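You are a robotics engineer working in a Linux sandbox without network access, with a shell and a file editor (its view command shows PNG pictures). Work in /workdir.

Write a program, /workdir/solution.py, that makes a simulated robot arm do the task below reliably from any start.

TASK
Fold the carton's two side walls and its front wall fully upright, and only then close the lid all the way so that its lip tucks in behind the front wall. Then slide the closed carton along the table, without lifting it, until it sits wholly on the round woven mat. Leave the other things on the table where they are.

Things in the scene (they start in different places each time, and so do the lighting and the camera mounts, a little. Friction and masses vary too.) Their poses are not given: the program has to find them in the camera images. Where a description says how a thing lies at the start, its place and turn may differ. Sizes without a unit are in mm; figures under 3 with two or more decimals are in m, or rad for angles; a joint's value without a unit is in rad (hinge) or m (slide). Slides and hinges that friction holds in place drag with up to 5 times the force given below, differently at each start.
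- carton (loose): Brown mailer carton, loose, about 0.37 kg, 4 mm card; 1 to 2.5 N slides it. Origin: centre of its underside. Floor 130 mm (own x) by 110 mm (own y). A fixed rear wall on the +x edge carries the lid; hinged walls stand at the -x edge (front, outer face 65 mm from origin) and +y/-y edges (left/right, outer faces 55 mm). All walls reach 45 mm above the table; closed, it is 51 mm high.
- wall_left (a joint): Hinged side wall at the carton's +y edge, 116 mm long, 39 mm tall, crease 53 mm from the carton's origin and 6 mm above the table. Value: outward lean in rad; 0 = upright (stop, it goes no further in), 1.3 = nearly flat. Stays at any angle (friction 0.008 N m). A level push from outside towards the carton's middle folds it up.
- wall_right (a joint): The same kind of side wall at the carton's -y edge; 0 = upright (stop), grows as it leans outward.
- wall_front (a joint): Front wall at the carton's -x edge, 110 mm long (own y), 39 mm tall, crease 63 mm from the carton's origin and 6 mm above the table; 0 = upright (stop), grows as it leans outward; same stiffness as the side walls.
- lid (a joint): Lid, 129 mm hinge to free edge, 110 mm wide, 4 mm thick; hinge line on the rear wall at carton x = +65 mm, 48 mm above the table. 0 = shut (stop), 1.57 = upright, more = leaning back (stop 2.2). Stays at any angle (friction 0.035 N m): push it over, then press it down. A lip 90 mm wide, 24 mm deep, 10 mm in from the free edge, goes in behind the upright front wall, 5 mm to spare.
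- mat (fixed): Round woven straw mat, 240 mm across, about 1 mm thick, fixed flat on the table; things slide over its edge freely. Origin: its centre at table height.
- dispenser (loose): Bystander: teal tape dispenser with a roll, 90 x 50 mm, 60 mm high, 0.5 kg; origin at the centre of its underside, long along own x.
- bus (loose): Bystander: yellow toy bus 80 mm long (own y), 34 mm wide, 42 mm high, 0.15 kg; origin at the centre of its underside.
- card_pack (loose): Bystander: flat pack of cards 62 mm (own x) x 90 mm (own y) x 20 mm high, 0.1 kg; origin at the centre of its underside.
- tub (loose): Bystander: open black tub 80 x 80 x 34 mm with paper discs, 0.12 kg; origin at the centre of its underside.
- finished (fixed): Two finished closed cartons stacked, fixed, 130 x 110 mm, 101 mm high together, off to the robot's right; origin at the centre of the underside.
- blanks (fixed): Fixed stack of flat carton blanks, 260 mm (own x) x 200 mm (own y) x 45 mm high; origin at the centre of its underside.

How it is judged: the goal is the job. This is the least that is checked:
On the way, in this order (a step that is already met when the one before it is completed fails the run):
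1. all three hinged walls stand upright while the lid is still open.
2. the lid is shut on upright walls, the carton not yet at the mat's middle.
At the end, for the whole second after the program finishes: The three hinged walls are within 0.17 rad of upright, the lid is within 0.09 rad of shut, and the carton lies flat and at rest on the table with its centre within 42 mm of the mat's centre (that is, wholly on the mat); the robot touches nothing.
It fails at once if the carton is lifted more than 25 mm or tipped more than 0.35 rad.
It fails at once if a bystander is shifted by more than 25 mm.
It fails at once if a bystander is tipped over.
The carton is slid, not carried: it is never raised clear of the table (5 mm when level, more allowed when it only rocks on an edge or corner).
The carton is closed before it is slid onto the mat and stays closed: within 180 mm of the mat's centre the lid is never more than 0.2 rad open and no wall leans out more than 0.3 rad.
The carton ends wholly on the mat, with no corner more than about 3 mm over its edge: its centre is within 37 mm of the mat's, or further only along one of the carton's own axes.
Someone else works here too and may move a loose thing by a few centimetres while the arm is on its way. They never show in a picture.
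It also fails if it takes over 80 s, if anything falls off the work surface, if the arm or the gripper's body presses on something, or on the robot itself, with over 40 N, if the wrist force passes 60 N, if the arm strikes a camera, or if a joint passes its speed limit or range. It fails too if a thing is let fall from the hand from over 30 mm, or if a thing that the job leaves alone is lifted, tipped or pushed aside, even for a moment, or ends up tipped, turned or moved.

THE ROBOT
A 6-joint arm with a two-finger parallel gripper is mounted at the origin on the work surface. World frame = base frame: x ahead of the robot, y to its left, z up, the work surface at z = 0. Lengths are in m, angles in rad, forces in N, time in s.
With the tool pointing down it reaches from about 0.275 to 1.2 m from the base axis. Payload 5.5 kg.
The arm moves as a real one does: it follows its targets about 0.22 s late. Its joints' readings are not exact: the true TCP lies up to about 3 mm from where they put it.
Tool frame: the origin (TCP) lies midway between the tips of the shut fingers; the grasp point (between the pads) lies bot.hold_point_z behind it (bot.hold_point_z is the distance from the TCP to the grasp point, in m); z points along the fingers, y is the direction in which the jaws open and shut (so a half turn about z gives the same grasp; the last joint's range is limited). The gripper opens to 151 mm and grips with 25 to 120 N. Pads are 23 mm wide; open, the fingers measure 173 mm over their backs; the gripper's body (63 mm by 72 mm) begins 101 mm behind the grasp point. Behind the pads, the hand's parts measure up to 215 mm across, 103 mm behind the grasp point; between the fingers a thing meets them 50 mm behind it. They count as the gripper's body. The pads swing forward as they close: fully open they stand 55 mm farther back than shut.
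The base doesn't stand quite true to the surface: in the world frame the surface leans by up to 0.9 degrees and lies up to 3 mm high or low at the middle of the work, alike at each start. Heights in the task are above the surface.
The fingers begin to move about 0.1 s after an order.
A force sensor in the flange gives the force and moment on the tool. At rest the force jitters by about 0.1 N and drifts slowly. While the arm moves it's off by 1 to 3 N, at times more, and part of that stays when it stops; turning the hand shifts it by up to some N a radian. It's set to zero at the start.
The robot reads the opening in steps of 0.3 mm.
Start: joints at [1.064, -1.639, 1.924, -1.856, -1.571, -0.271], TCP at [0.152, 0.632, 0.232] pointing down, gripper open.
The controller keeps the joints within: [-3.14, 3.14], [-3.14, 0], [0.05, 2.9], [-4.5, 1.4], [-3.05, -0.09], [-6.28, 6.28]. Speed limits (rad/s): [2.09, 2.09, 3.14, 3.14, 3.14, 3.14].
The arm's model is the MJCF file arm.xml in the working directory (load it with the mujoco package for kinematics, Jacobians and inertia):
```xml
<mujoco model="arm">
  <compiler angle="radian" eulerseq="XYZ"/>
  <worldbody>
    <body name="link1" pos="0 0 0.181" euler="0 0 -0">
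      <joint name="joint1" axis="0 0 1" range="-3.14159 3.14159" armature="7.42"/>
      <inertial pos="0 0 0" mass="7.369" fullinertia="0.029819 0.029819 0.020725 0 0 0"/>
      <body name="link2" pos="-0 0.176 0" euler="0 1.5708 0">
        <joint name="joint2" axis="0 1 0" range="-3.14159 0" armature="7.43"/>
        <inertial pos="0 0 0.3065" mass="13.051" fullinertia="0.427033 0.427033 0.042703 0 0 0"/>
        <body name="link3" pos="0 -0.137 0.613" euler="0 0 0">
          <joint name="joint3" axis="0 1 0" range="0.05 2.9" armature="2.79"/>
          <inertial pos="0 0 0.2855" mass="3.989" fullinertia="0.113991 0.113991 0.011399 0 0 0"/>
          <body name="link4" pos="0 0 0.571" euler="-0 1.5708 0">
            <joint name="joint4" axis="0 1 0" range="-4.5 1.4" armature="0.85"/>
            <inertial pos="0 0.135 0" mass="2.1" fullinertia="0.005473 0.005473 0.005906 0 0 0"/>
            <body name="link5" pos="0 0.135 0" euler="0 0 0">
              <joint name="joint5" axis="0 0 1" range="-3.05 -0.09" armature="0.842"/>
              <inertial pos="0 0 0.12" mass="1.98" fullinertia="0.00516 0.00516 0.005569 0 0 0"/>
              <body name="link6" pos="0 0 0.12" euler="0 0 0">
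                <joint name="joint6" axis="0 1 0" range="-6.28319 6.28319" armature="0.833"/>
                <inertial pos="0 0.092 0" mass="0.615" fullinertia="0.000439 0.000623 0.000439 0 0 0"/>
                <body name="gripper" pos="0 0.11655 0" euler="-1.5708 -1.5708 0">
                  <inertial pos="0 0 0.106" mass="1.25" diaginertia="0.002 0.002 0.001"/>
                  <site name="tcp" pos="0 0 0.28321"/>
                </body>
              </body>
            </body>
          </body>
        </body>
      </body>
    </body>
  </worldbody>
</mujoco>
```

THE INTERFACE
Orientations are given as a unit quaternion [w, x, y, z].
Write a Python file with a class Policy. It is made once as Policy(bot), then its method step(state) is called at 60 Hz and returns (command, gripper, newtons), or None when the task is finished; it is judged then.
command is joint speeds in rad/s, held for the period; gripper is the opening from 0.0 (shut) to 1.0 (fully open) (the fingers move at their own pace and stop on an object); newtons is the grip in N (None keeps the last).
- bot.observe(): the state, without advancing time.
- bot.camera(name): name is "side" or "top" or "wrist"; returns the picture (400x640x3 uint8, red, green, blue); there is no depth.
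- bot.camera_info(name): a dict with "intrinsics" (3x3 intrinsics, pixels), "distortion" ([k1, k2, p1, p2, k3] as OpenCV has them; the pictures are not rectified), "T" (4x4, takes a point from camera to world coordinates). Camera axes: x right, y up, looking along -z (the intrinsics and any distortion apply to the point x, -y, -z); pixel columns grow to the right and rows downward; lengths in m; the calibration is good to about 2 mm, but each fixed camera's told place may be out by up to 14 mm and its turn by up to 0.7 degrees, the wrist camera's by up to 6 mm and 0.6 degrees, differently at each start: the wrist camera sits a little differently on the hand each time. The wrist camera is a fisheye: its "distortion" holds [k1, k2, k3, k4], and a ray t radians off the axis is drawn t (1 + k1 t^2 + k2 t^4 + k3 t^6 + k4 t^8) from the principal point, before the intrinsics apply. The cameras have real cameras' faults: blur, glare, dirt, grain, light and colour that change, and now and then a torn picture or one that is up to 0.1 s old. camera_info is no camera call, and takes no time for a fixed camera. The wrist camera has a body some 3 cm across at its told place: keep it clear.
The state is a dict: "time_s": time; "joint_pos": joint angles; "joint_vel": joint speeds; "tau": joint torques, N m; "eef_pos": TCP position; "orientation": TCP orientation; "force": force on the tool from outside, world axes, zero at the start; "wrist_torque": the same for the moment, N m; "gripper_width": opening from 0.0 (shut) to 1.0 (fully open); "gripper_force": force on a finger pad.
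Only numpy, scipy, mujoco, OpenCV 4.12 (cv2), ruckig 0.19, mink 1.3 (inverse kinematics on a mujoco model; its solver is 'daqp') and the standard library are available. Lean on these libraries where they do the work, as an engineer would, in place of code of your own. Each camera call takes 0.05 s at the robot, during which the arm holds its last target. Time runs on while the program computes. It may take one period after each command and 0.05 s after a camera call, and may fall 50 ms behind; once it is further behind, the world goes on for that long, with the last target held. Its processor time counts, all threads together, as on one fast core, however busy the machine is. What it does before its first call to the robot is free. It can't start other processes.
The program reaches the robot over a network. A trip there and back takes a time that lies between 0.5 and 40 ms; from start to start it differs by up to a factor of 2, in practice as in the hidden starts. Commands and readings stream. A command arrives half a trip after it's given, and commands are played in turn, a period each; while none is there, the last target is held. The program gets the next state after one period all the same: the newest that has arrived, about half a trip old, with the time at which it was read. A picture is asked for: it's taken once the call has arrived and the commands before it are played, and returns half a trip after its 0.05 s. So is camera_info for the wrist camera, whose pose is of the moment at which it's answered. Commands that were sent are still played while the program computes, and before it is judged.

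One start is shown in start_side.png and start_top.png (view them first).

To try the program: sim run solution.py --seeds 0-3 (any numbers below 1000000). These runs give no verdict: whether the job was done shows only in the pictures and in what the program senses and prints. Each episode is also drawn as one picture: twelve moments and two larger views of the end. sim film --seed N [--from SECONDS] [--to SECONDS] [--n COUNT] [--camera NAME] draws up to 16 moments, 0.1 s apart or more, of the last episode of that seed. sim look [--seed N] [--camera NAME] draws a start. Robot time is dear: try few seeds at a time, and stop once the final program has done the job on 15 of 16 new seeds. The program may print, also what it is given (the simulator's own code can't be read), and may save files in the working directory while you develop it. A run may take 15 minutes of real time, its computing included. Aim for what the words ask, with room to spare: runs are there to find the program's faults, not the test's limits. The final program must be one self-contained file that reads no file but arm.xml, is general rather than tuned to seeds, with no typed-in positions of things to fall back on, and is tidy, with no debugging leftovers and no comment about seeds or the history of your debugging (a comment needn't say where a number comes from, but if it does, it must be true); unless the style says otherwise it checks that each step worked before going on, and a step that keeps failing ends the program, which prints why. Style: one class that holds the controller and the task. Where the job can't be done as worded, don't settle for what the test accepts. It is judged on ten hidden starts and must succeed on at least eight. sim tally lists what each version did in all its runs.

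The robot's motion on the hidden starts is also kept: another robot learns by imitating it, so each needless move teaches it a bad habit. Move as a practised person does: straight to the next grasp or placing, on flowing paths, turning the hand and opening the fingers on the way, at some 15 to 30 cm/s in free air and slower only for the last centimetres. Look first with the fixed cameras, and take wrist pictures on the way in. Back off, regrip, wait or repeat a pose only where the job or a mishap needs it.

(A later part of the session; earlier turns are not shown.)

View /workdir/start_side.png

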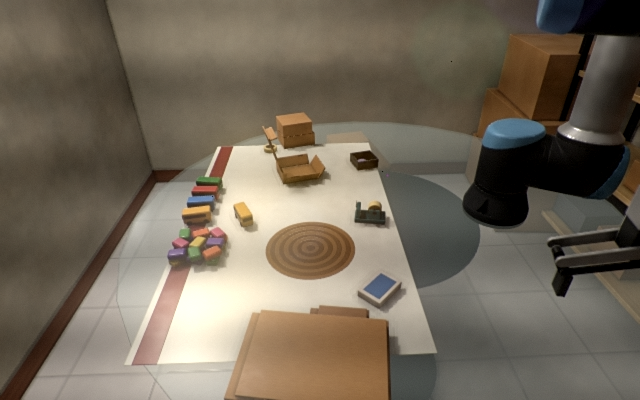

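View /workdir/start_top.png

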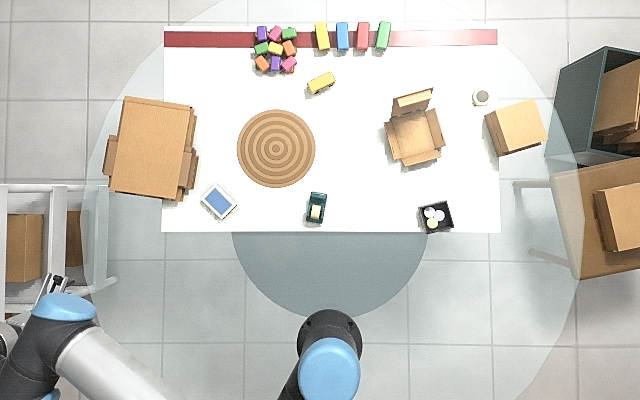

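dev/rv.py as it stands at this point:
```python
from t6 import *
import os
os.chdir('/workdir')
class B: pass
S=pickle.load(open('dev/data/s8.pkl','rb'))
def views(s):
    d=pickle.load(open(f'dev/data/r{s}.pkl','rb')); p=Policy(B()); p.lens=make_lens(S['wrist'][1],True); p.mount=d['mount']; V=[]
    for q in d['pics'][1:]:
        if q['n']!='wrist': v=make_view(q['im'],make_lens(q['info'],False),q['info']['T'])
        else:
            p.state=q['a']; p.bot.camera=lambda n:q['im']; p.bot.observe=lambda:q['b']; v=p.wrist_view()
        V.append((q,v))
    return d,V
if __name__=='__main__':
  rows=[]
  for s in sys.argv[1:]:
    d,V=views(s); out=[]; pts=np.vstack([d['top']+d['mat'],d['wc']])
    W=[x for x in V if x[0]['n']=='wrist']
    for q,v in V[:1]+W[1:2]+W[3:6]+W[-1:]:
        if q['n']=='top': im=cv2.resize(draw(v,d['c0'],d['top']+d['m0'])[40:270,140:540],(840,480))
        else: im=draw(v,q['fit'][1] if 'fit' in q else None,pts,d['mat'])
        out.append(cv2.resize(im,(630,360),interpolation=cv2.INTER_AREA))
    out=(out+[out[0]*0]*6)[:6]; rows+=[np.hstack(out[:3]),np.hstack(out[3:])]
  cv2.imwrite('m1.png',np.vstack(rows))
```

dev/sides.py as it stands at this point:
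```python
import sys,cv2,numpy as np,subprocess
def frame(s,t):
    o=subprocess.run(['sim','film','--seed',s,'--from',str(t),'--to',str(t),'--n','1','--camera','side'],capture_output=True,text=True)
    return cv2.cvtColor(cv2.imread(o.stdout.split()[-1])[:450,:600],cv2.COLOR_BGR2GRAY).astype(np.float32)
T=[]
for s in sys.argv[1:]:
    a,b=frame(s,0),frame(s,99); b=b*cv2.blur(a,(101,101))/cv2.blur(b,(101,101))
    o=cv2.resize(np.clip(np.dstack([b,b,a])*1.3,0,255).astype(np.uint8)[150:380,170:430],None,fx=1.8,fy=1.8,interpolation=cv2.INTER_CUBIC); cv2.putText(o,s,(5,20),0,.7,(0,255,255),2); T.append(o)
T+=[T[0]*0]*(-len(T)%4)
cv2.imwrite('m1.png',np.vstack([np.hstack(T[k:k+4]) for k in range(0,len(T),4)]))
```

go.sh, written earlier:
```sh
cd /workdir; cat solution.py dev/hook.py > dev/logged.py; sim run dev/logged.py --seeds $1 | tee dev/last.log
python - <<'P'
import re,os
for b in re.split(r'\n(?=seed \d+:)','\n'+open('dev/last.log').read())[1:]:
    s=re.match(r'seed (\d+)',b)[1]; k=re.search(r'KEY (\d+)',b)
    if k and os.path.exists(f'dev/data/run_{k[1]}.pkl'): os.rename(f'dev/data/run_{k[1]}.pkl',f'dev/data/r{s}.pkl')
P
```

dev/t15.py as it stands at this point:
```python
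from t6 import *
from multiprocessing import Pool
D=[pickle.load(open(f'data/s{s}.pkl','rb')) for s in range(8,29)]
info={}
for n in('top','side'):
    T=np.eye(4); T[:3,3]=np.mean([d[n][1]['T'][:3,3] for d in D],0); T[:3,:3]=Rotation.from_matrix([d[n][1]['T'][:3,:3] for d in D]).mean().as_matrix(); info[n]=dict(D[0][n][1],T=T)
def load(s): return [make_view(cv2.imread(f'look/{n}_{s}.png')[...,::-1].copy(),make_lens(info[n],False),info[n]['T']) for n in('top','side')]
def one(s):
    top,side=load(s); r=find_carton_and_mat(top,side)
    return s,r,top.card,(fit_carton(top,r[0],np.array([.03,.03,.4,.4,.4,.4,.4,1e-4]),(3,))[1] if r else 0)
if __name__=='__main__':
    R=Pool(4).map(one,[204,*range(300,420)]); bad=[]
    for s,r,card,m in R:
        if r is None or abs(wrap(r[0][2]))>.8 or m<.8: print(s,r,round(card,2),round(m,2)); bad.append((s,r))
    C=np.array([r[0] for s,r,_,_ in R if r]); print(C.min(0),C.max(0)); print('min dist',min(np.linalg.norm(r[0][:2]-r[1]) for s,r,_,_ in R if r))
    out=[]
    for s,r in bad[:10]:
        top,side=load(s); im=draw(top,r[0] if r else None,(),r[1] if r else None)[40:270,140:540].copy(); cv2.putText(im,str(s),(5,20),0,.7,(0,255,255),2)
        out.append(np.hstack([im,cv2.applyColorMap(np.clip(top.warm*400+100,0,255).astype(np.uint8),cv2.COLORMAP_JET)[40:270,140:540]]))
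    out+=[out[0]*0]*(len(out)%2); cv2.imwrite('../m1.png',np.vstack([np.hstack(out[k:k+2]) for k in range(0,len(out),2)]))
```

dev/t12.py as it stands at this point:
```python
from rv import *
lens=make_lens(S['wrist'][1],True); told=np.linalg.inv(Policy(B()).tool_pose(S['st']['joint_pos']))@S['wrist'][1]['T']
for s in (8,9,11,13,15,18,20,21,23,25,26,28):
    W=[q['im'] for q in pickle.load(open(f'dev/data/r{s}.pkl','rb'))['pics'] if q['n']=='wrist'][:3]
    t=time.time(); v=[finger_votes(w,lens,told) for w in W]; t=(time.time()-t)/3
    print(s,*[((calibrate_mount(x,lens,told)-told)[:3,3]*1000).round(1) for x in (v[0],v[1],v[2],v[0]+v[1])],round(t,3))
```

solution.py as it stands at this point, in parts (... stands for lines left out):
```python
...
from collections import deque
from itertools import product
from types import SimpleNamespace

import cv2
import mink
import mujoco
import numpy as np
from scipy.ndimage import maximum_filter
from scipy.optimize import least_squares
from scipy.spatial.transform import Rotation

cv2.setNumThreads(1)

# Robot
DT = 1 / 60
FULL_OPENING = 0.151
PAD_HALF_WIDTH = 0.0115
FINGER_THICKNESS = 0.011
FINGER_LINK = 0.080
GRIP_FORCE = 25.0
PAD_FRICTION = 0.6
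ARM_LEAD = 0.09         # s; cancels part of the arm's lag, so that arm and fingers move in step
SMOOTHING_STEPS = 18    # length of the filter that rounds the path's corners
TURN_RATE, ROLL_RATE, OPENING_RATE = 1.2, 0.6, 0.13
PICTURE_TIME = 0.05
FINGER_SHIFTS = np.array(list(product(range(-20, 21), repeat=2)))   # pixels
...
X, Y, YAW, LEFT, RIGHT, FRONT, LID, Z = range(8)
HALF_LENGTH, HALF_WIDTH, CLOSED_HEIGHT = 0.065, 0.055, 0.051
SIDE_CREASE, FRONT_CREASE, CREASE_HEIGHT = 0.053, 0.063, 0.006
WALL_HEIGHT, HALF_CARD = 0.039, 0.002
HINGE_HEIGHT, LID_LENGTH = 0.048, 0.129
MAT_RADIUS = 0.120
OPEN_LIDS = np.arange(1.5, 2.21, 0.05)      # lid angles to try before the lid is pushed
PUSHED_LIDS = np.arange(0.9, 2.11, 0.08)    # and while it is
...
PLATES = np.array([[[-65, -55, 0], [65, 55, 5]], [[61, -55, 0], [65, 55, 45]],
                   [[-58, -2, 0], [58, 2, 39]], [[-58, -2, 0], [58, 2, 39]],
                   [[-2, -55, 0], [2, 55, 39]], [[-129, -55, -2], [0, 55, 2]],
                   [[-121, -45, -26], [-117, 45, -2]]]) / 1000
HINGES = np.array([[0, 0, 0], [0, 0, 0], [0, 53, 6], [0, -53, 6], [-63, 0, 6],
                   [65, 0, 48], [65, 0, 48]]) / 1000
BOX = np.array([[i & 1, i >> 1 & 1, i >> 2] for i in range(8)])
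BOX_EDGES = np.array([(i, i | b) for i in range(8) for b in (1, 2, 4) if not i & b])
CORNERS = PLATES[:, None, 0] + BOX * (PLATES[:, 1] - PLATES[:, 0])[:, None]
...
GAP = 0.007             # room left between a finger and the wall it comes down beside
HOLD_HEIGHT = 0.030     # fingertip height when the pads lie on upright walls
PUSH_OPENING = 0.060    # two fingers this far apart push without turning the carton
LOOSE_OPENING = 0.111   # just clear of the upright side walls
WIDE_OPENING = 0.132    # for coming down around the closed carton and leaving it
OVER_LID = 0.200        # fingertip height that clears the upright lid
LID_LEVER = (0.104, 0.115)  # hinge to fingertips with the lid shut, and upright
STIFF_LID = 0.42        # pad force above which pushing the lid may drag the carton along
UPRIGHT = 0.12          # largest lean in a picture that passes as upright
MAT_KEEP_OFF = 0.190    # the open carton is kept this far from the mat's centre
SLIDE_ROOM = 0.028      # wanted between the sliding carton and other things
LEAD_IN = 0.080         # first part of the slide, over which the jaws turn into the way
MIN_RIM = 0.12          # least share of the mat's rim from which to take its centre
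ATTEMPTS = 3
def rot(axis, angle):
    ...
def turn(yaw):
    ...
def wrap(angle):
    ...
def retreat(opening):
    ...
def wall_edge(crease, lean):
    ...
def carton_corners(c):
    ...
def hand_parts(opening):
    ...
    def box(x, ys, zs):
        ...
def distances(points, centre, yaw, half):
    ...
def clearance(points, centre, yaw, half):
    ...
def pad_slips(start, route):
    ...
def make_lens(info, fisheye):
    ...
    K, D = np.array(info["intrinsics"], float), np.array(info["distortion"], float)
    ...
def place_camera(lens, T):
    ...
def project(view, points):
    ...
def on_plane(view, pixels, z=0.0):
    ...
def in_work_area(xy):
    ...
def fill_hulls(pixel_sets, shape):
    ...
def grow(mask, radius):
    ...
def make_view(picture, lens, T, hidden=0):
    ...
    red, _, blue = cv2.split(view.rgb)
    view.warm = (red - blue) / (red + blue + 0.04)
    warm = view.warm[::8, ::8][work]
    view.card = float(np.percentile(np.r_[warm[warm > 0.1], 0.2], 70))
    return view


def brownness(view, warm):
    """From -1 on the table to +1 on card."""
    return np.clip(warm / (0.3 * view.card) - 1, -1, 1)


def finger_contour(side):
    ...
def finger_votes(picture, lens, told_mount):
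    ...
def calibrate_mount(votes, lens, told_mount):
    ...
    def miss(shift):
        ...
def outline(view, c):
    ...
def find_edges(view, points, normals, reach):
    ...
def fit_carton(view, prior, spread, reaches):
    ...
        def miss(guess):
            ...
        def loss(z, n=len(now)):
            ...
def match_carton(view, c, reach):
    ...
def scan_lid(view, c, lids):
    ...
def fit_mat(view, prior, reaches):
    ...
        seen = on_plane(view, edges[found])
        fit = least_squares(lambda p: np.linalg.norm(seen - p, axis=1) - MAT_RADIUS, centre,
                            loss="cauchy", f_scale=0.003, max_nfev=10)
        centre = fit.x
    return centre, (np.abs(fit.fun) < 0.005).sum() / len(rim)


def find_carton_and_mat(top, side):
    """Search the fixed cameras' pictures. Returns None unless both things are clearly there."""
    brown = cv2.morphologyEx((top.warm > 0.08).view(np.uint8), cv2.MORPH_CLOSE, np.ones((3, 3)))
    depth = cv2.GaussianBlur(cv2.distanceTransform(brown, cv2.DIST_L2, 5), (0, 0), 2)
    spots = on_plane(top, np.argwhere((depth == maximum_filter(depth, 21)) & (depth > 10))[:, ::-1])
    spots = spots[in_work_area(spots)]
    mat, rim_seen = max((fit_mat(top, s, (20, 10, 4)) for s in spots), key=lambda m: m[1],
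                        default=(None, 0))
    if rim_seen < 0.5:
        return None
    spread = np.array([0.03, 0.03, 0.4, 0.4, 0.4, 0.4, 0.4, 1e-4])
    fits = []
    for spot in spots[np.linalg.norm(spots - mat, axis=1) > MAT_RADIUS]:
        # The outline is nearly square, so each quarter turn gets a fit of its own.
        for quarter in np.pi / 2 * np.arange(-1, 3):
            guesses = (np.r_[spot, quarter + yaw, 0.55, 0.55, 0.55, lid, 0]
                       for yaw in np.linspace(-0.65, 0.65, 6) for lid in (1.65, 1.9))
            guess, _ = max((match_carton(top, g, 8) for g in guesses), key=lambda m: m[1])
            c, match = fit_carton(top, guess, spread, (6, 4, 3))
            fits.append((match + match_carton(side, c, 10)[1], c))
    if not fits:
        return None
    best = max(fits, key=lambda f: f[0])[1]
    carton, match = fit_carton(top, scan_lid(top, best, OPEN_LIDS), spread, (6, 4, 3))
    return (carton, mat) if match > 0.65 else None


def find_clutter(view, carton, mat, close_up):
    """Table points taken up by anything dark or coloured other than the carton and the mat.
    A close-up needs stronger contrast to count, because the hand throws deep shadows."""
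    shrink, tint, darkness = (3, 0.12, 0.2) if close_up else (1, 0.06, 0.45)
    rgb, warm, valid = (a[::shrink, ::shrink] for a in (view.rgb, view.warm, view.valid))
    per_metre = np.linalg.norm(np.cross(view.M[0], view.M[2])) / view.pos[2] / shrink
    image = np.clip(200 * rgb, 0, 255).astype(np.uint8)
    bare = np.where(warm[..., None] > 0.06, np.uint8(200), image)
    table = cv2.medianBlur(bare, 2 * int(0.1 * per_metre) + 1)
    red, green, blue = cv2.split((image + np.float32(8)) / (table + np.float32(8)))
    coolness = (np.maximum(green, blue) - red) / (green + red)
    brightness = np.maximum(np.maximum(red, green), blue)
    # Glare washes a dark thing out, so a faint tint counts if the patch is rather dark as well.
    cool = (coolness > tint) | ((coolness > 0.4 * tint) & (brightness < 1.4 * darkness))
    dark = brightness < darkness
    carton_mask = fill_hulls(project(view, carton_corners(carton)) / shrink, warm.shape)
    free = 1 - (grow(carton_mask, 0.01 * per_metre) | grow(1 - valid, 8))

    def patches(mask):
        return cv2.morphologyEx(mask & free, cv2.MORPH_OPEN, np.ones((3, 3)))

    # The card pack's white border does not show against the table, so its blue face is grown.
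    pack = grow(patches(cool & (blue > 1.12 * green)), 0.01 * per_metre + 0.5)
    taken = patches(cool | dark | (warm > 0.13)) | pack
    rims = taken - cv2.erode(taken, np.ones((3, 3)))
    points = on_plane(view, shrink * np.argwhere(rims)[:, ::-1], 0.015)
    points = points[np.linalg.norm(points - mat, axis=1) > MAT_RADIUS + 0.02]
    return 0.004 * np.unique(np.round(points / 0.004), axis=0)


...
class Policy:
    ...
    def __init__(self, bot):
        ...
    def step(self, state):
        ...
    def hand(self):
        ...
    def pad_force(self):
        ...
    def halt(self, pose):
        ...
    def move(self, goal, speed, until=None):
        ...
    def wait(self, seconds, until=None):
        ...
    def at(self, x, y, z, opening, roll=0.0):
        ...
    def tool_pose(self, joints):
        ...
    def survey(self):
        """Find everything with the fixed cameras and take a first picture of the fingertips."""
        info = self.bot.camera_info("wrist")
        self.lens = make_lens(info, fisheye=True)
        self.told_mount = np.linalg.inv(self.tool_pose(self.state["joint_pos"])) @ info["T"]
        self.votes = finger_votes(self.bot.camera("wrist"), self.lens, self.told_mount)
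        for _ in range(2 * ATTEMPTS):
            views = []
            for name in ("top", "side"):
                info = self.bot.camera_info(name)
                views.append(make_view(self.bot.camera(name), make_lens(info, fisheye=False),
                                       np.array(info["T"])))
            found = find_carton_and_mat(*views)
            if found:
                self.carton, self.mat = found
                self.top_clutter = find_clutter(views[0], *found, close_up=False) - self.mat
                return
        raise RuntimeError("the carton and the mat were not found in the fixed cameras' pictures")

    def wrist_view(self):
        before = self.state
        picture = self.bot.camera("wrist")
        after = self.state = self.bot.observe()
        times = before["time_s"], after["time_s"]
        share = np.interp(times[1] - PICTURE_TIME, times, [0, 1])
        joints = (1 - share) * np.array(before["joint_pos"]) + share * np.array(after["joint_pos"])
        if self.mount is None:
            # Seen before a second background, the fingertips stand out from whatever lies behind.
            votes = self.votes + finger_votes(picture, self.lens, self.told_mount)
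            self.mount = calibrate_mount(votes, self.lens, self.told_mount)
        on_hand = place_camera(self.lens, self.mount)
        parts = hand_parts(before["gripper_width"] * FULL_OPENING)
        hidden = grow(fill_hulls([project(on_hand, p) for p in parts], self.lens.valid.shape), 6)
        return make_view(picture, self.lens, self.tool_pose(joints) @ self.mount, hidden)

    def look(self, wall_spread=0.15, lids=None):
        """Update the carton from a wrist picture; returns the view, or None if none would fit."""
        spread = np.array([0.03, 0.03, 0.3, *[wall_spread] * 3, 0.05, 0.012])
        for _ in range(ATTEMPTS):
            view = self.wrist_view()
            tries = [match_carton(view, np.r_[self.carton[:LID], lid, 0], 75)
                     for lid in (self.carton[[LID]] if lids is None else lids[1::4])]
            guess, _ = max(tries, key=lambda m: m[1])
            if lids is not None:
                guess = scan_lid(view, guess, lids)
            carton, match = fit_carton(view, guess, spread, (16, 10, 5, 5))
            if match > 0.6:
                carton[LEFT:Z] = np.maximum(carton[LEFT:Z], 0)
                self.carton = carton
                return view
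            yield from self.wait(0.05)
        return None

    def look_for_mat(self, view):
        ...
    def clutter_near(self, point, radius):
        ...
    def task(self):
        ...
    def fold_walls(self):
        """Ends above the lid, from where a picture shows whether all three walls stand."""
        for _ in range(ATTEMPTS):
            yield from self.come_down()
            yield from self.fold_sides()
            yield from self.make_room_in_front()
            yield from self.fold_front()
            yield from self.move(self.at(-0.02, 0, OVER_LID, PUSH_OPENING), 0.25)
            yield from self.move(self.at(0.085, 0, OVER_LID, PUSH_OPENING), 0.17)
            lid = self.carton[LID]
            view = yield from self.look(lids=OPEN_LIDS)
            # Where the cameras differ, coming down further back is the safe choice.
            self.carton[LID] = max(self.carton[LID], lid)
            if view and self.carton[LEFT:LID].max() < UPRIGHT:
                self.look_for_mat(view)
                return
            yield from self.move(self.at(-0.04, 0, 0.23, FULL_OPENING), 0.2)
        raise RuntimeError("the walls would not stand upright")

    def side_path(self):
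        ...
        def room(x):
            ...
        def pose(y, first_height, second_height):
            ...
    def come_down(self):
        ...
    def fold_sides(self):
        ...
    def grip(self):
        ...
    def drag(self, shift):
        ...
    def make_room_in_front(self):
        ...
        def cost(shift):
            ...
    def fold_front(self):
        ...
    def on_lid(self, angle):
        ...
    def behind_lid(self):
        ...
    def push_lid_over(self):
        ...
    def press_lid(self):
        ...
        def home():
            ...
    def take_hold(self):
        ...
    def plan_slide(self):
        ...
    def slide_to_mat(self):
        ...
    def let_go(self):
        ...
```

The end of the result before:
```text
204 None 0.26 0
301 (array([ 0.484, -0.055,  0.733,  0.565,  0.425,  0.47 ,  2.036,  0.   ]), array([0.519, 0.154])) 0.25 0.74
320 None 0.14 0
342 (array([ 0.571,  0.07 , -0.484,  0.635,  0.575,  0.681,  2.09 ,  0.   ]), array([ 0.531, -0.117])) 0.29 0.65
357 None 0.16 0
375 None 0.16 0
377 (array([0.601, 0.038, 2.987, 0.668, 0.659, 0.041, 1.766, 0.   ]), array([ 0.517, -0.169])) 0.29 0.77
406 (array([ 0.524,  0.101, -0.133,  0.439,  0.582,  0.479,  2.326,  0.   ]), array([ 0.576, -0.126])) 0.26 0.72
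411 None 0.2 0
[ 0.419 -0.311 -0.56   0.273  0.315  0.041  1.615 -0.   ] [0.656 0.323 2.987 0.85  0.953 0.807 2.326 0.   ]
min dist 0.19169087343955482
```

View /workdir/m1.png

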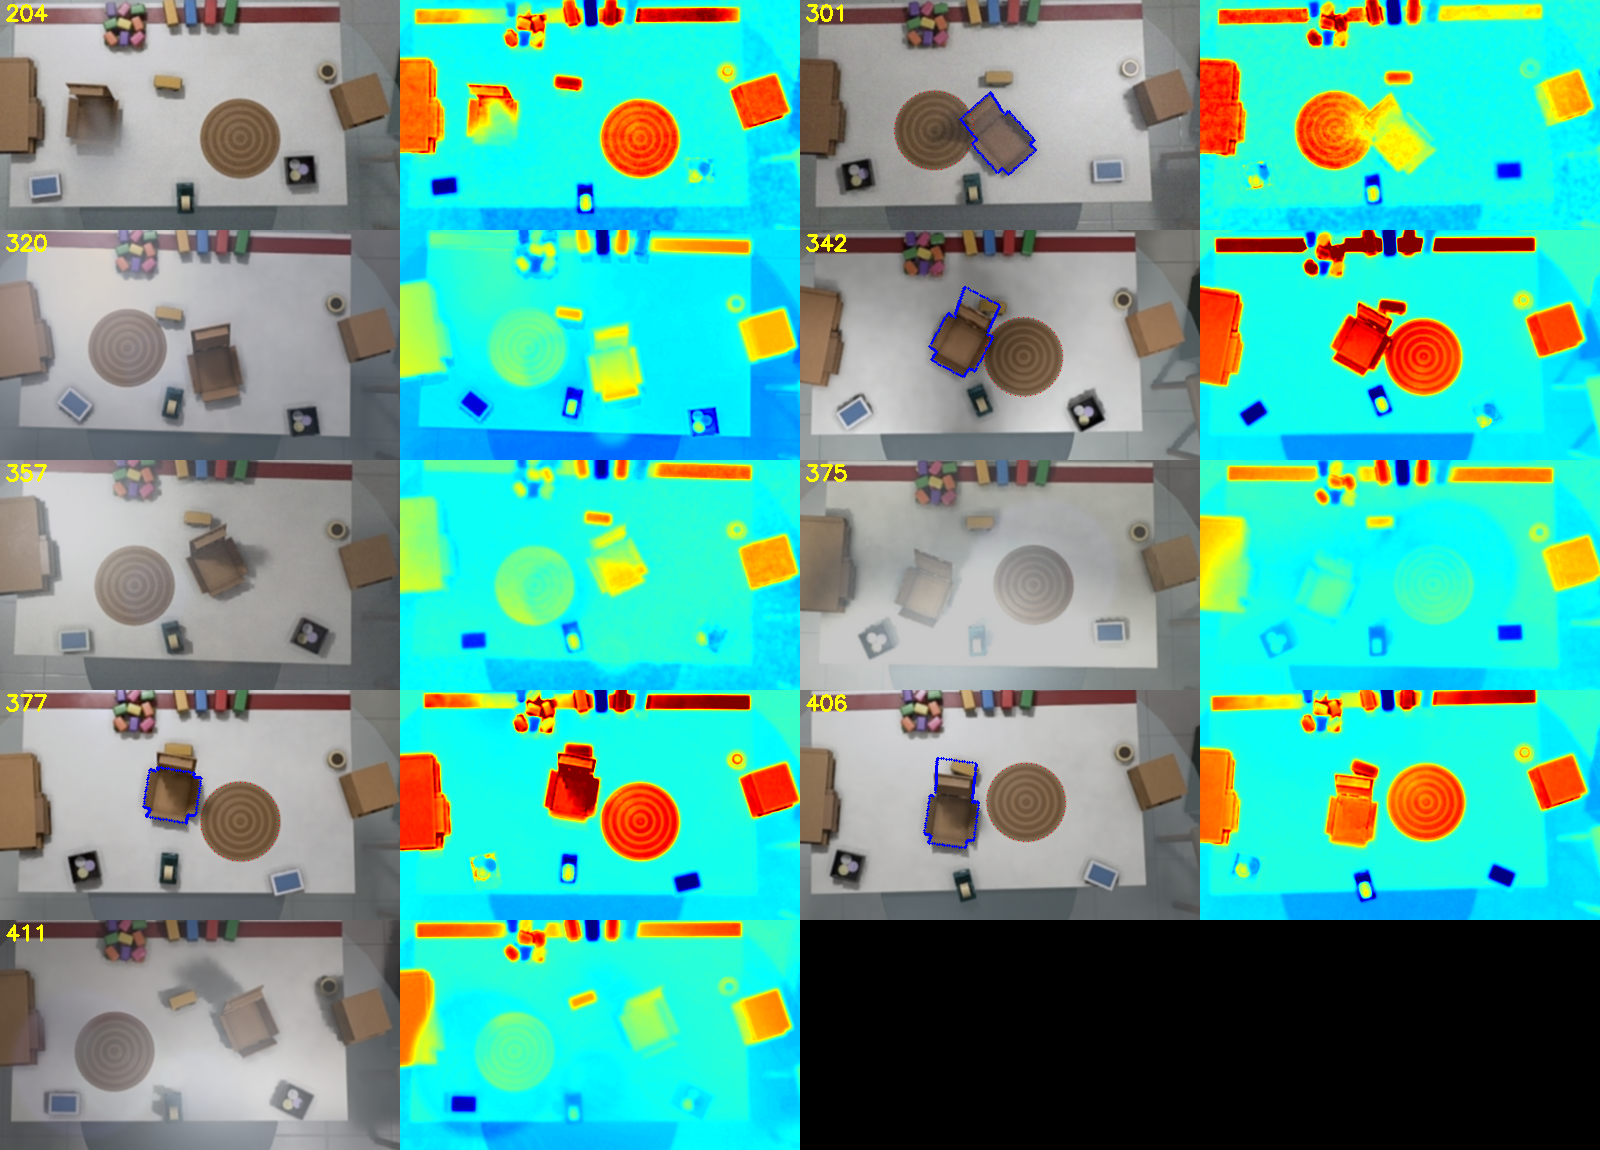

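```bash
cd /workdir; md5sum solution.py; python - <<'E'
t=open('solution.py').read()
def rep(a,b):
    global t
    assert t.count(a)==1,(t.count(a),a); t=t.replace(a,b)
def between(a,b,new):
    global t
    i=t.index(a); j=t.index(b,i) if b else len(t); t=t[:i]+new+t[j:]
rep("def brownness(",'''def pixels_per_metre(view):
    return np.linalg.norm(np.cross(view.M[0], view.M[2])) / view.pos[2]


def unglare(view):
    """The view with `warm` stretched between its local low and high, for washed-out pictures."""
    height, width = view.warm.shape
    step = 0.012 * pixels_per_metre(view)
    coarse = cv2.resize(view.warm * view.valid, None, fx=1 / step, fy=1 / step,
                        interpolation=cv2.INTER_AREA)
    low = np.clip(percentile_filter(coarse, 25, 25), -0.05, 0.03)
    high = cv2.blur(maximum_filter(cv2.medianBlur(coarse, 3), 5), (3, 3))
    low, high = (cv2.resize(a, (width, height)) for a in (low, high))
    warm = 0.25 * (view.warm - low) / np.maximum(high - low, 0.06)
    return SimpleNamespace(**{**vars(view), "warm": warm, "card": 0.25})


def brownness(''')
rep("from scipy.ndimage import maximum_filter","from scipy.ndimage import maximum_filter, percentile_filter")
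rep("per_metre = np.linalg.norm(np.cross(view.M[0], view.M[2])) / view.pos[2] / shrink","per_metre = pixels_per_metre(view) / shrink")
rep("(warm > 0.13)","(warm > 0.5 * view.card)")
between("def find_carton_and_mat","def find_clutter",'''def find_carton_and_mat(top, side):
    """Search the fixed cameras' pictures. Returns how well the carton matches, it and the mat."""
    brown = cv2.morphologyEx((top.warm > 0.08).view(np.uint8), cv2.MORPH_CLOSE, np.ones((3, 3)))
    depth = cv2.GaussianBlur(cv2.distanceTransform(brown, cv2.DIST_L2, 5), (0, 0), 2)
    spots = on_plane(top, np.argwhere((depth == maximum_filter(depth, 21)) & (depth > 10))[:, ::-1])
    spots = spots[in_work_area(spots)]
    mat, rim_seen = max((fit_mat(top, s, (20, 10, 4)) for s in spots), key=lambda m: m[1],
                        default=(None, 0))
    if rim_seen < 0.5:
        return 0.0, None, None
    spread = np.array([0.03, 0.03, 0.4, 0.4, 0.4, 0.4, 0.4, 1e-4])
    fits = []
    for spot in spots[np.linalg.norm(spots - mat, axis=1) > MAT_RADIUS]:
        # The outline is nearly square, so each quarter turn gets a fit of its own. In doubt, the
        # front wall is taken to face the robot.
        for quarter in np.pi / 2 * np.arange(-1, 3):
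            guesses = (np.r_[spot, quarter + yaw, 0.55, 0.55, 0.55, lid, 0]
                       for yaw in np.linspace(-0.65, 0.65, 6) for lid in (1.65, 1.9))
            guess, _ = max((match_carton(top, g, 8) for g in guesses), key=lambda m: m[1])
            c, match = fit_carton(top, guess, spread, (6, 4, 3))
            fits.append((match + match_carton(side, c, 10)[1] + 0.3 * (np.cos(c[YAW]) > 0.6), c))
    if not fits:
        return 0.0, None, None
    best = max(fits, key=lambda f: f[0])[1]
    carton, match = max((fit_carton(top, np.r_[best[:LID], lid, 0], spread, (6, 4, 3))
                         for lid in OPEN_LIDS[2::3]), key=lambda f: f[1])
    return match, carton, mat


''')
between("        for _ in range(2 * ATTEMPTS):\n            views","    def wrist_view",'''        finds = []
        for attempt in range(2 * ATTEMPTS):
            top, side = self.fixed_view("top"), self.fixed_view("side")
            finds.append(find_carton_and_mat(unglare(top) if attempt % 2 else top, side))
            match, carton, mat = max(finds, key=lambda find: find[0])
            # A poor match will do once both kinds of search are tried: the wrist camera checks it.
            if match > (0.45 if attempt else 0.8):
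                self.carton, self.mat = carton, mat
                self.top_clutter = find_clutter(top, carton, mat, close_up=False) - mat
                return
        raise RuntimeError("the carton and the mat were not found in the fixed cameras' pictures")

    def fixed_view(self, name):
        info = self.bot.camera_info(name)
        return make_view(self.bot.camera(name), make_lens(info, fisheye=False), np.array(info["T"]))

''')
rep("""        for _ in range(ATTEMPTS):
            view = self.wrist_view()
""","""        for attempt in range(ATTEMPTS):
            plain = self.wrist_view()
            view = unglare(plain) if attempt % 2 else plain
""")
rep("""                self.carton = carton
                return view
""","""                self.carton = carton
                return plain
""")
open('solution.py','w').write(t)
E
cd dev; python - <<'E'
t=open('t15.py').read()
a=t.index('def one'); b=t.index("if __name__")
t=t[:a]+'''def one(s):
    top,side=load(s); t=time.time(); f=[find_carton_and_mat(top,side)]
    if f[0][0]<=.8: f.append(find_carton_and_mat(unglare(top),side))
    t=time.time()-t; m,c,mat=max(f,key=lambda f:f[0]); u=find_carton_and_mat(unglare(top),side)
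    if len(f)>1: print(s,'fallback',[round(x[0],2) for x in f],round(t,2))
    elif u[1] is None or np.abs(u[1]-c)[:3].max()>.05: print(s,'unglare differs',u[0])
    return s,((c,mat) if m>.45 else None),top.card,(m if len(f)==1 else min(m,.79))
'''+t[b:].replace("np.clip(top.warm*400","np.clip(unglare(top).warm*400").replace("bad[:10]","bad[:14]").replace("else None,(),","else None,find_clutter(top,*r,False) if r else (),")
open('t15.py','w').write(t)
E
python t15.py
```

View /workdir/m1.png

```text
6f03b5a50e177692c0bf6098244e963e  solution.py
320 fallback [0.0, np.float64(0.78)] 1.36
357 fallback [0.0, np.float64(0.98)] 0.6
375 fallback [0.0, np.float64(0.87)] 1.39
411 fallback [0.0, np.float64(0.95)] 1.04
204 fallback [np.float64(0.64), np.float64(0.96)] 1.53
301 fallback [np.float64(0.75), np.float64(0.79)] 0.91
204 (array([ 0.551,  0.273, -0.041,  0.639,  0.497,  0.383,  1.689,  0.   ]), array([ 0.496, -0.168])) 0.26 0.79
301 (array([ 0.484, -0.055,  0.744,  0.558,  0.471,  0.525,  1.444,  0.   ]), array([0.519, 0.154])) 0.25 0.79
320 (array([ 0.49 , -0.09 ,  0.217,  0.573,  0.555,  0.739,  1.951, -0.   ]), array([0.558, 0.178])) 0.14 0.78
357 (array([ 0.592, -0.096,  0.448,  0.645,  0.584,  0.414,  1.709,  0.   ]), array([0.532, 0.154])) 0.16 0.79
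375 (array([ 0.51 ,  0.175, -0.398,  0.532,  0.374, -0.063,  1.715, -0.   ]), array([ 0.537, -0.149])) 0.16 0.79
411 (array([ 0.596, -0.19 ,  0.406,  0.515,  0.556,  0.699,  1.65 ,  0.   ]), array([0.513, 0.213])) 0.2 0.79
[ 0.419 -0.311 -0.558  0.276  0.319 -0.063  1.444 -0.   ] [0.657 0.323 0.744 0.832 0.972 0.809 2.01  0.   ]
min dist 0.19061203533381363
```

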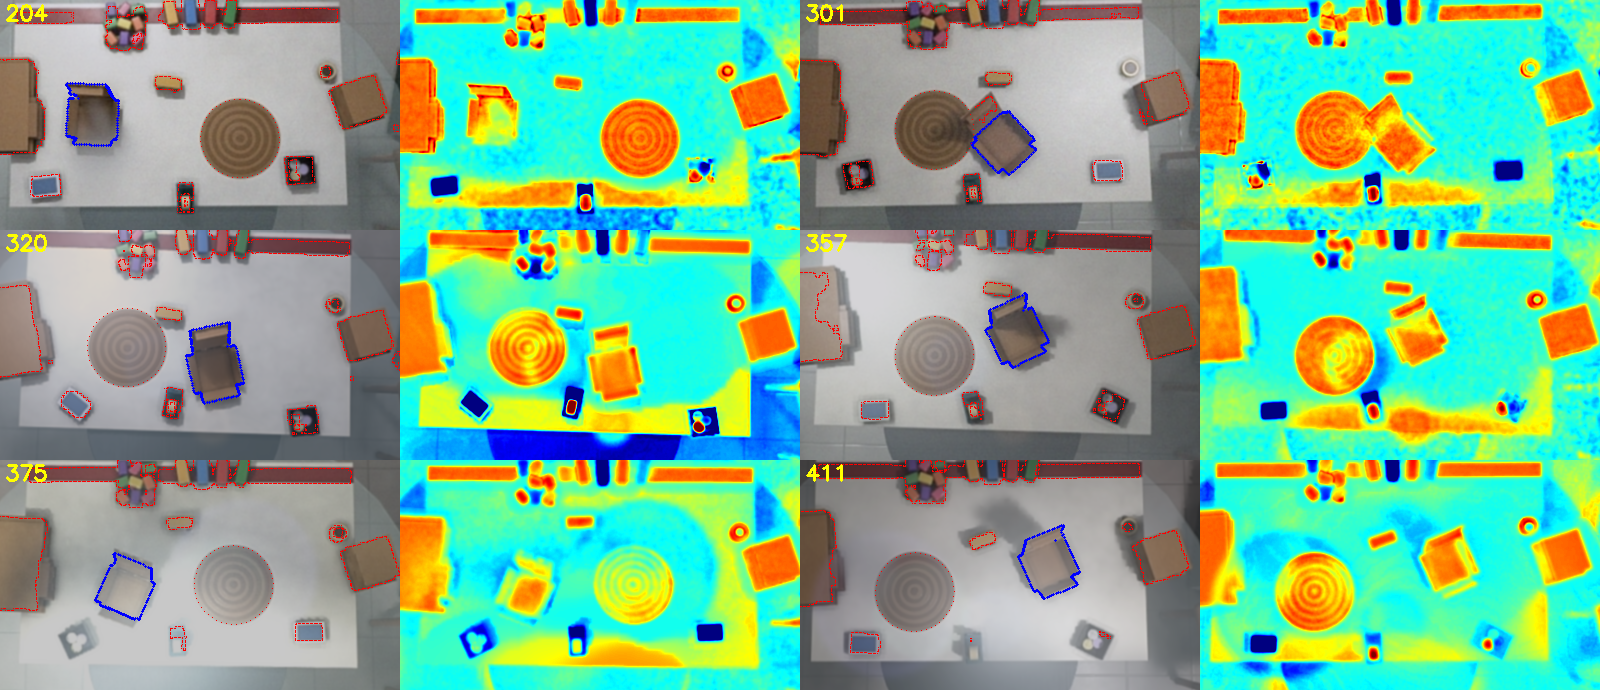

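```bash
cd /workdir; python - <<'E'
t=open('solution.py').read()
def rep(a,b):
    global t
    assert t.count(a)==1,(t.count(a),a); t=t.replace(a,b)
rep("percentile_filter(coarse, 25, 25)","percentile_filter(coarse, 45, 25)")
rep("""    carton, match = max((fit_carton(top, np.r_[best[:LID], lid, 0], spread, (6, 4, 3))
                         for lid in OPEN_LIDS[2::3]), key=lambda f: f[1])
""","""    fits = [fit_carton(top, np.r_[best[:LID], lid, 0], spread, (6, 4, 3)) for lid in OPEN_LIDS[2::3]]
    carton, match = max(fits, key=lambda f: f[1] + match_carton(top, f[0], 1)[1]
                        + match_carton(side, f[0], 10)[1])
""")
open('solution.py','w').write(t)
E
cd dev; python t15.py; cat > t16.py <<'E'
from rv import *
rng=np.random.default_rng(0); yy,xx=np.mgrid[:400,:640]
for kind in('none','haze','smudge'):
  err=[];fail=0;n=0;retry=0
  for s in (8,11,13,15,18,20,21,25,26,28,108):
    d=pickle.load(open(f'dev/data/r{s}.pkl','rb')); p=Policy(B()); p.lens=make_lens(S['wrist'][1],True); p.mount=d['mount']
    for i,q in enumerate([q for q in d['pics'] if 'fit' in q][:4]):
        im=q['im'].astype(np.float32)
        if kind=='haze': im=im*.5+rng.uniform(70,120)
        if kind=='smudge':
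            a=.75*np.exp(-((xx-rng.uniform(240,400))**2+(yy-rng.uniform(100,260))**2)/(2*45**2))[...,None]; im=im*(1-a)+a*150
        im=np.clip(im,0,255).astype(np.uint8)
        def cam(n): return im
        p.bot.camera=cam; p.bot.observe=lambda:q['b']; wv=Policy.wrist_view
        def view(): p.state=q['a']; return wv(p)
        p.wrist_view=view; c=q['fit'][1]; p.carton=c+np.r_[.02,-.02,.03,0,0,0,0,0]*(i==0); c0=p.carton
        k=len(list(p.look(lids=OPEN_LIDS if i==3 else None))); n+=1; retry+=k>0
        if p.carton is c0: fail+=1
        else: err.append(abs(p.carton-np.r_[c[:3],np.maximum(c[3:7],0),c[7]])[:7])
  print(kind,n,'retry',retry,'fail',fail,'p90',np.percentile(err,90,axis=0),'max',np.max(err,0))
E
python t16.py
```

View /workdir/m1.png

```text
204 fallback [np.float64(0.64), np.float64(0.96)] 0.77
301 fallback [np.float64(0.74), np.float64(0.79)] 0.88
357 fallback [0.0, np.float64(0.98)] 0.63
375 fallback [0.0, np.float64(0.87)] 0.45
320 fallback [0.0, np.float64(0.77)] 0.63
411 fallback [0.0, np.float64(0.97)] 0.37
204 (array([ 0.551,  0.273, -0.043,  0.627,  0.498,  0.384,  1.689,  0.   ]), array([ 0.496, -0.168])) 0.26 0.79
301 (array([ 0.485, -0.056,  0.729,  0.607,  0.411,  0.529,  2.043,  0.   ]), array([0.519, 0.154])) 0.25 0.79
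320 (array([ 0.491, -0.095,  0.194,  0.714,  0.396,  0.731,  1.95 , -0.   ]), array([0.557, 0.179])) 0.14 0.77
357 (array([ 0.591, -0.096,  0.447,  0.621,  0.586,  0.402,  1.711,  0.   ]), array([0.533, 0.155])) 0.16 0.79
375 (array([ 0.511,  0.178, -0.406,  0.389,  0.428, -0.04 ,  1.826, -0.   ]), array([ 0.537, -0.149])) 0.16 0.79
411 (array([ 0.596, -0.191,  0.408,  0.516,  0.52 ,  0.699,  1.651,  0.   ]), array([0.513, 0.213])) 0.2 0.79
[ 0.419 -0.311 -0.558  0.276  0.319 -0.04   1.615 -0.   ] [0.657 0.323 0.729 0.832 0.972 0.809 2.043 0.   ]
min dist 0.19061203533381363
none 44 retry 0 fail 0 p90 [0.001 0.    0.003 0.019 0.014 0.008 0.023] max [0.002 0.001 0.011 0.038 0.033 0.02  0.042]
haze 44 retry 22 fail 1 p90 [0.002 0.001 0.003 0.038 0.031 0.038 0.028] max [0.019 0.002 0.009 0.088 0.054 0.116 0.563]
smudge 44 retry 1 fail 1 p90 [0.001 0.001 0.003 0.022 0.03  0.019 0.037] max [0.002 0.001 0.01  0.05  0.052 0.126 0.561]
```

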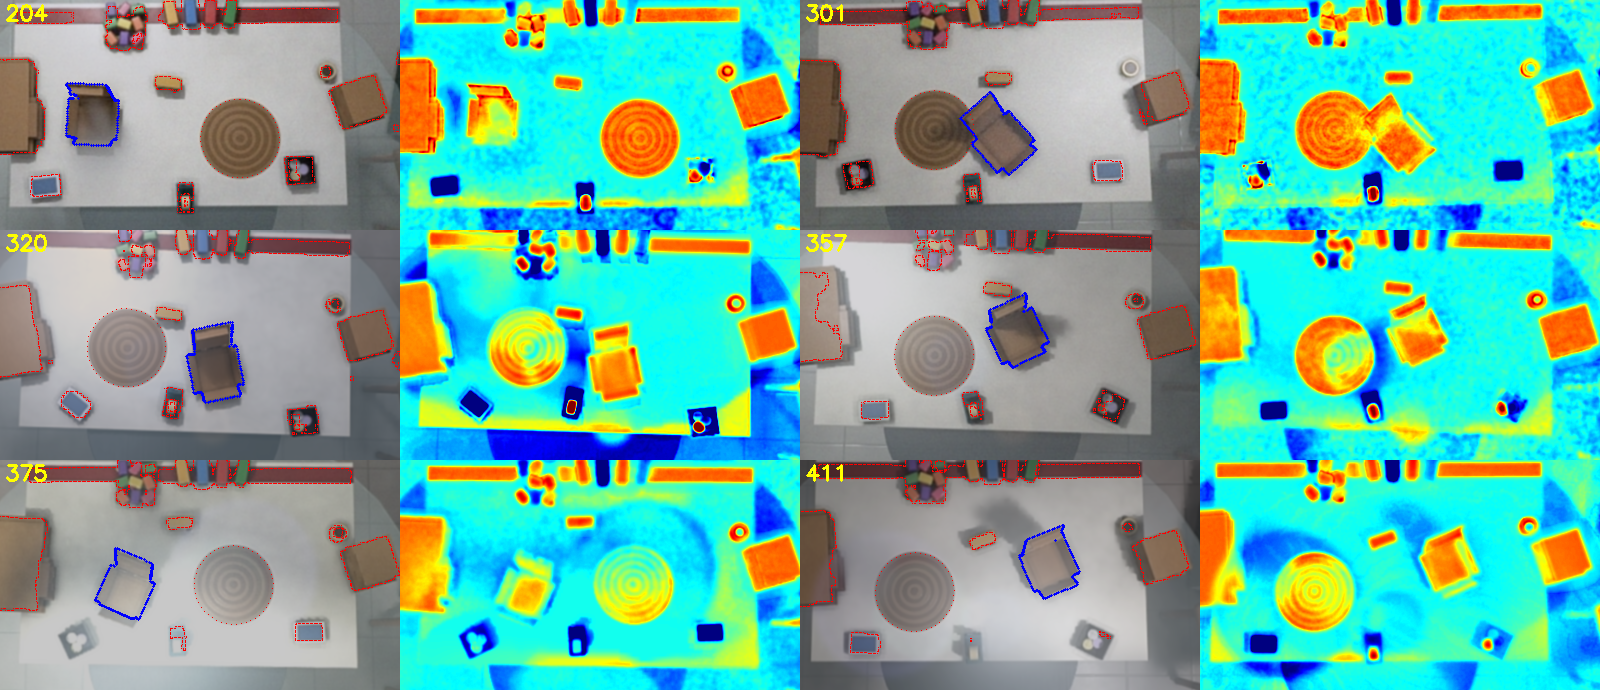

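```bash
cd /workdir; awk 'length>101{print FILENAME": "FNR": "length}' solution.py; bash dev/go.sh 204,375,342,377 | grep -v "mat \[ *0\|drawn"; python dev/sides.py 204 375 342 377
```

View /workdir/m1.png

```text
seed 204: ran (18.69 s, 0.89 s of it while the program computed)
  peaks (forces smoothed over 0.04 s; joint_speed as a share of its limit): {'wrist_N': 15.97, 'joint_speed': 0.47}
  printed:
    KEY 773186 [ 0.59   0.24  -0.056  0.525  0.526  0.378  1.633 -0.   ] [ 0.531 -0.196] n 5
      3.29 fit z=0.212 [ 0.581  0.248 -0.059  0.592  0.492  0.368  1.665 -0.007] 0.83
      3.81 fit z=0.154 [ 0.58   0.248 -0.063  0.617  0.463  0.356  1.67  -0.005] 0.84
      4.30 fit z=0.105 [ 0.579  0.247 -0.058  0.641  0.411  0.332  1.669 -0.001] 0.9
    4.30-6.08 fold_sides hand [ 28.651 108.36 ] F [-1.7 -1.4 -3.8] [1.3 6.4 6. ] g 6.2
    6.08-8.12 fold_front hand [34.348 60.019] F [  0.   -1.4 -26.5] [13.5  1.1  0. ] g 28.7
      9.40 fit z=0.200 [ 0.581  0.245 -0.059 -0.121  0.016 -0.098  1.643 -0.015] 0.79
      10.43 fit z=0.154 [ 0.582  0.247 -0.052 -0.005  0.005  0.01   1.311 -0.003] 0.94
    9.40-10.43 push_lid_over hand [154.469  60.019] F [-2.  -0.8 -1.9] [1.9 1.6 2.4] g 0.7
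    10.43-12.12 press_lid hand [51.986 60.019] F [-2.2 -1.2 -2.3] [1.7 0.9 0.8] g 0.8
      12.94 fit z=0.070 [ 0.582  0.246 -0.054  0.     0.016 -0.011  0.016 -0.003] 0.98
    12.12-13.39 take_hold hand [ 43.799 131.718] F [-6.4 -1.1 -5.6] [ 3.7  1.  11. ] g 8.1
    13.39-16.52 slide_to_mat hand [ 26.039 110.955] F [-2.  -1.  -1.8] [1.  6.8 4.6] g 1.9
seed 375: ran (17.78 s, 0.18 s of it while the program computed)
  peaks (forces smoothed over 0.04 s; joint_speed as a share of its limit): {'wrist_N': 16.27, 'joint_speed': 0.44}
  printed:
    KEY 444288 [ 0.532  0.189 -0.347  0.719  0.336  0.602  1.812 -0.   ] [ 0.57  -0.125] n 3
      2.57 fit z=0.212 [ 0.528  0.179 -0.37   0.688  0.335  0.666  1.815 -0.003] 0.85
      3.05 fit z=0.153 [ 0.528  0.18  -0.369  0.68   0.336  0.674  1.816 -0.003] 0.91
      3.49 fit z=0.104 [ 0.527  0.18  -0.368  0.68   0.354  0.674  1.816 -0.003] 0.9
    3.49-5.26 fold_sides hand [ 28.603 108.36 ] F [-2.3 -3.2 -3.8] [1.8 2.7 4.6] g 6.5
    5.26-7.59 fold_front hand [34.401 60.019] F [  0.   -1.8 -25. ] [12.2  1.1  0. ] g 29.3
      8.88 fit z=0.200 [ 0.536  0.178 -0.377 -0.032 -0.01  -0.011  1.766  0.003] 0.84
      10.20 fit z=0.154 [ 0.533  0.179 -0.374 -0.008 -0.008  0.014  1.349 -0.002] 0.79
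    8.88-10.20 push_lid_over hand [154.343  60.019] F [-2.4 -1.5 -2.5] [1.2 1.7 1.1] g 0.7
    10.20-11.92 press_lid hand [51.884 60.019] F [-2.7 -1.  -1.9] [0.7 1.4 2. ] g 1.9
      12.73 fit z=0.070 [ 0.532  0.178 -0.371  0.     0.     0.001 -0.007 -0.001] 1.0
    11.92-13.18 take_hold hand [ 43.758 131.718] F [-6.2 -2.  -7. ] [ 3.9  0.  10.9] g 8.7
    13.18-15.62 slide_to_mat hand [ 26.008 110.955] F [-0.9  0.  -1.1] [1.6 5.3 4.5] g 2.3
seed 342: ran (17.49 s, 0.24 s of it while the program computed)
  peaks (forces smoothed over 0.04 s; joint_speed as a share of its limit): {'wrist_N': 13.74, 'joint_speed': 0.38}
  printed:
    KEY 011329 [ 0.582  0.038 -0.503  0.665  0.544  0.646  1.705  0.   ] [ 0.544 -0.149] n 3
      3.08 fit z=0.210 [ 0.591  0.045 -0.519  0.632  0.518  0.665  1.711 -0.001] 0.86
      3.61 fit z=0.153 [ 0.59   0.046 -0.521  0.623  0.524  0.659  1.71  -0.   ] 0.84
      4.04 fit z=0.105 [ 0.59   0.046 -0.518  0.599  0.532  0.664  1.71  -0.   ] 0.86
    4.04-5.89 fold_sides hand [ 28.62 108.36] F [-3.4 -4.1 -3.6] [2.  1.7 4.3] g 6.5
    5.89-8.22 fold_front hand [34.387 60.019] F [  0.   -3.7 -25.2] [12.2  0.   0. ] g 29.4
      9.52 fit z=0.200 [ 0.595  0.044 -0.516  0.036 -0.003 -0.051  1.705 -0.   ] 1.0
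      10.63 fit z=0.155 [ 0.594  0.044 -0.518  0.044 -0.007  0.006  1.332 -0.001] 0.79
    9.52-10.63 push_lid_over hand [154.966  60.019] F [-1.3 -2.3 -2.2] [3.3 1.7 2.4] g 0.9
    10.63-12.33 press_lid hand [51.998 60.019] F [-2.5 -0.1 -2.2] [0.4 2.3 2.1] g 0.6
      13.15 fit z=0.070 [ 0.594  0.045 -0.515  0.035 -0.     0.002 -0.003  0.002] 0.97
    12.33-13.60 take_hold hand [ 43.784 131.718] F [-5.4 -1.1 -5.1] [ 2.   1.1 10.4] g 7.3
    13.60-15.32 slide_to_mat hand [ 26.025 110.955] F [-1.  -0.1 -1.3] [1.8 5.3 4.1] g 1.6
seed 377: ran (17.32 s, 0.12 s of it while the program computed)
  peaks (forces smoothed over 0.04 s; joint_speed as a share of its limit): {'wrist_N': 16.31, 'joint_speed': 0.41}; upsets: ['carton was moved 21 mm at 2.5 s']
  printed:
    KEY 507489 [ 0.614  0.03  -0.17   0.582  0.667  0.5    1.705  0.   ] [ 0.532 -0.175] n 3
      3.11 fit z=0.212 [ 0.624  0.024 -0.178  0.592  0.631  0.457  1.709 -0.006] 0.8
      3.65 fit z=0.150 [ 0.623  0.025 -0.178  0.578  0.613  0.415  1.709 -0.003] 0.88
      4.09 fit z=0.105 [ 0.622  0.024 -0.179  0.597  0.582  0.404  1.709 -0.002] 0.89
    4.09-5.96 fold_sides hand [ 28.654 108.684] F [-1.3 -1.3 -2.9] [1.  4.7 1.2] g 2.2
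    5.96-8.06 fold_front hand [34.229 60.019] F [ -3.4  -4.7 -24. ] [9.5 0.  0. ] g 28.7
      9.36 fit z=0.200 [ 0.625  0.025 -0.171 -0.034  0.024 -0.055  1.711  0.001] 0.91
    9.36-10.41 push_lid_over hand [158.3    60.019] F [-1.4 -1.9 -0.8] [2.9 0.8 2.3] g 0.4
    10.41-12.12 press_lid hand [51.932 60.019] F [-2.5 -0.2 -2.1] [0.  1.6 1. ] g 1.5
      12.95 fit z=0.070 [ 0.626  0.023 -0.175 -0.     0.03  -0.     0.005 -0.001] 1.0
    12.12-13.40 take_hold hand [ 44.628 131.718] F [-6.4 -2.  -6.3] [ 2.8  0.7 11.3] g 8.6
    13.40-15.15 slide_to_mat hand [ 26.153 110.955] F [-0.6 -0.4 -1.6] [2.8 5.3 3.9] g 2.0
4 run
```

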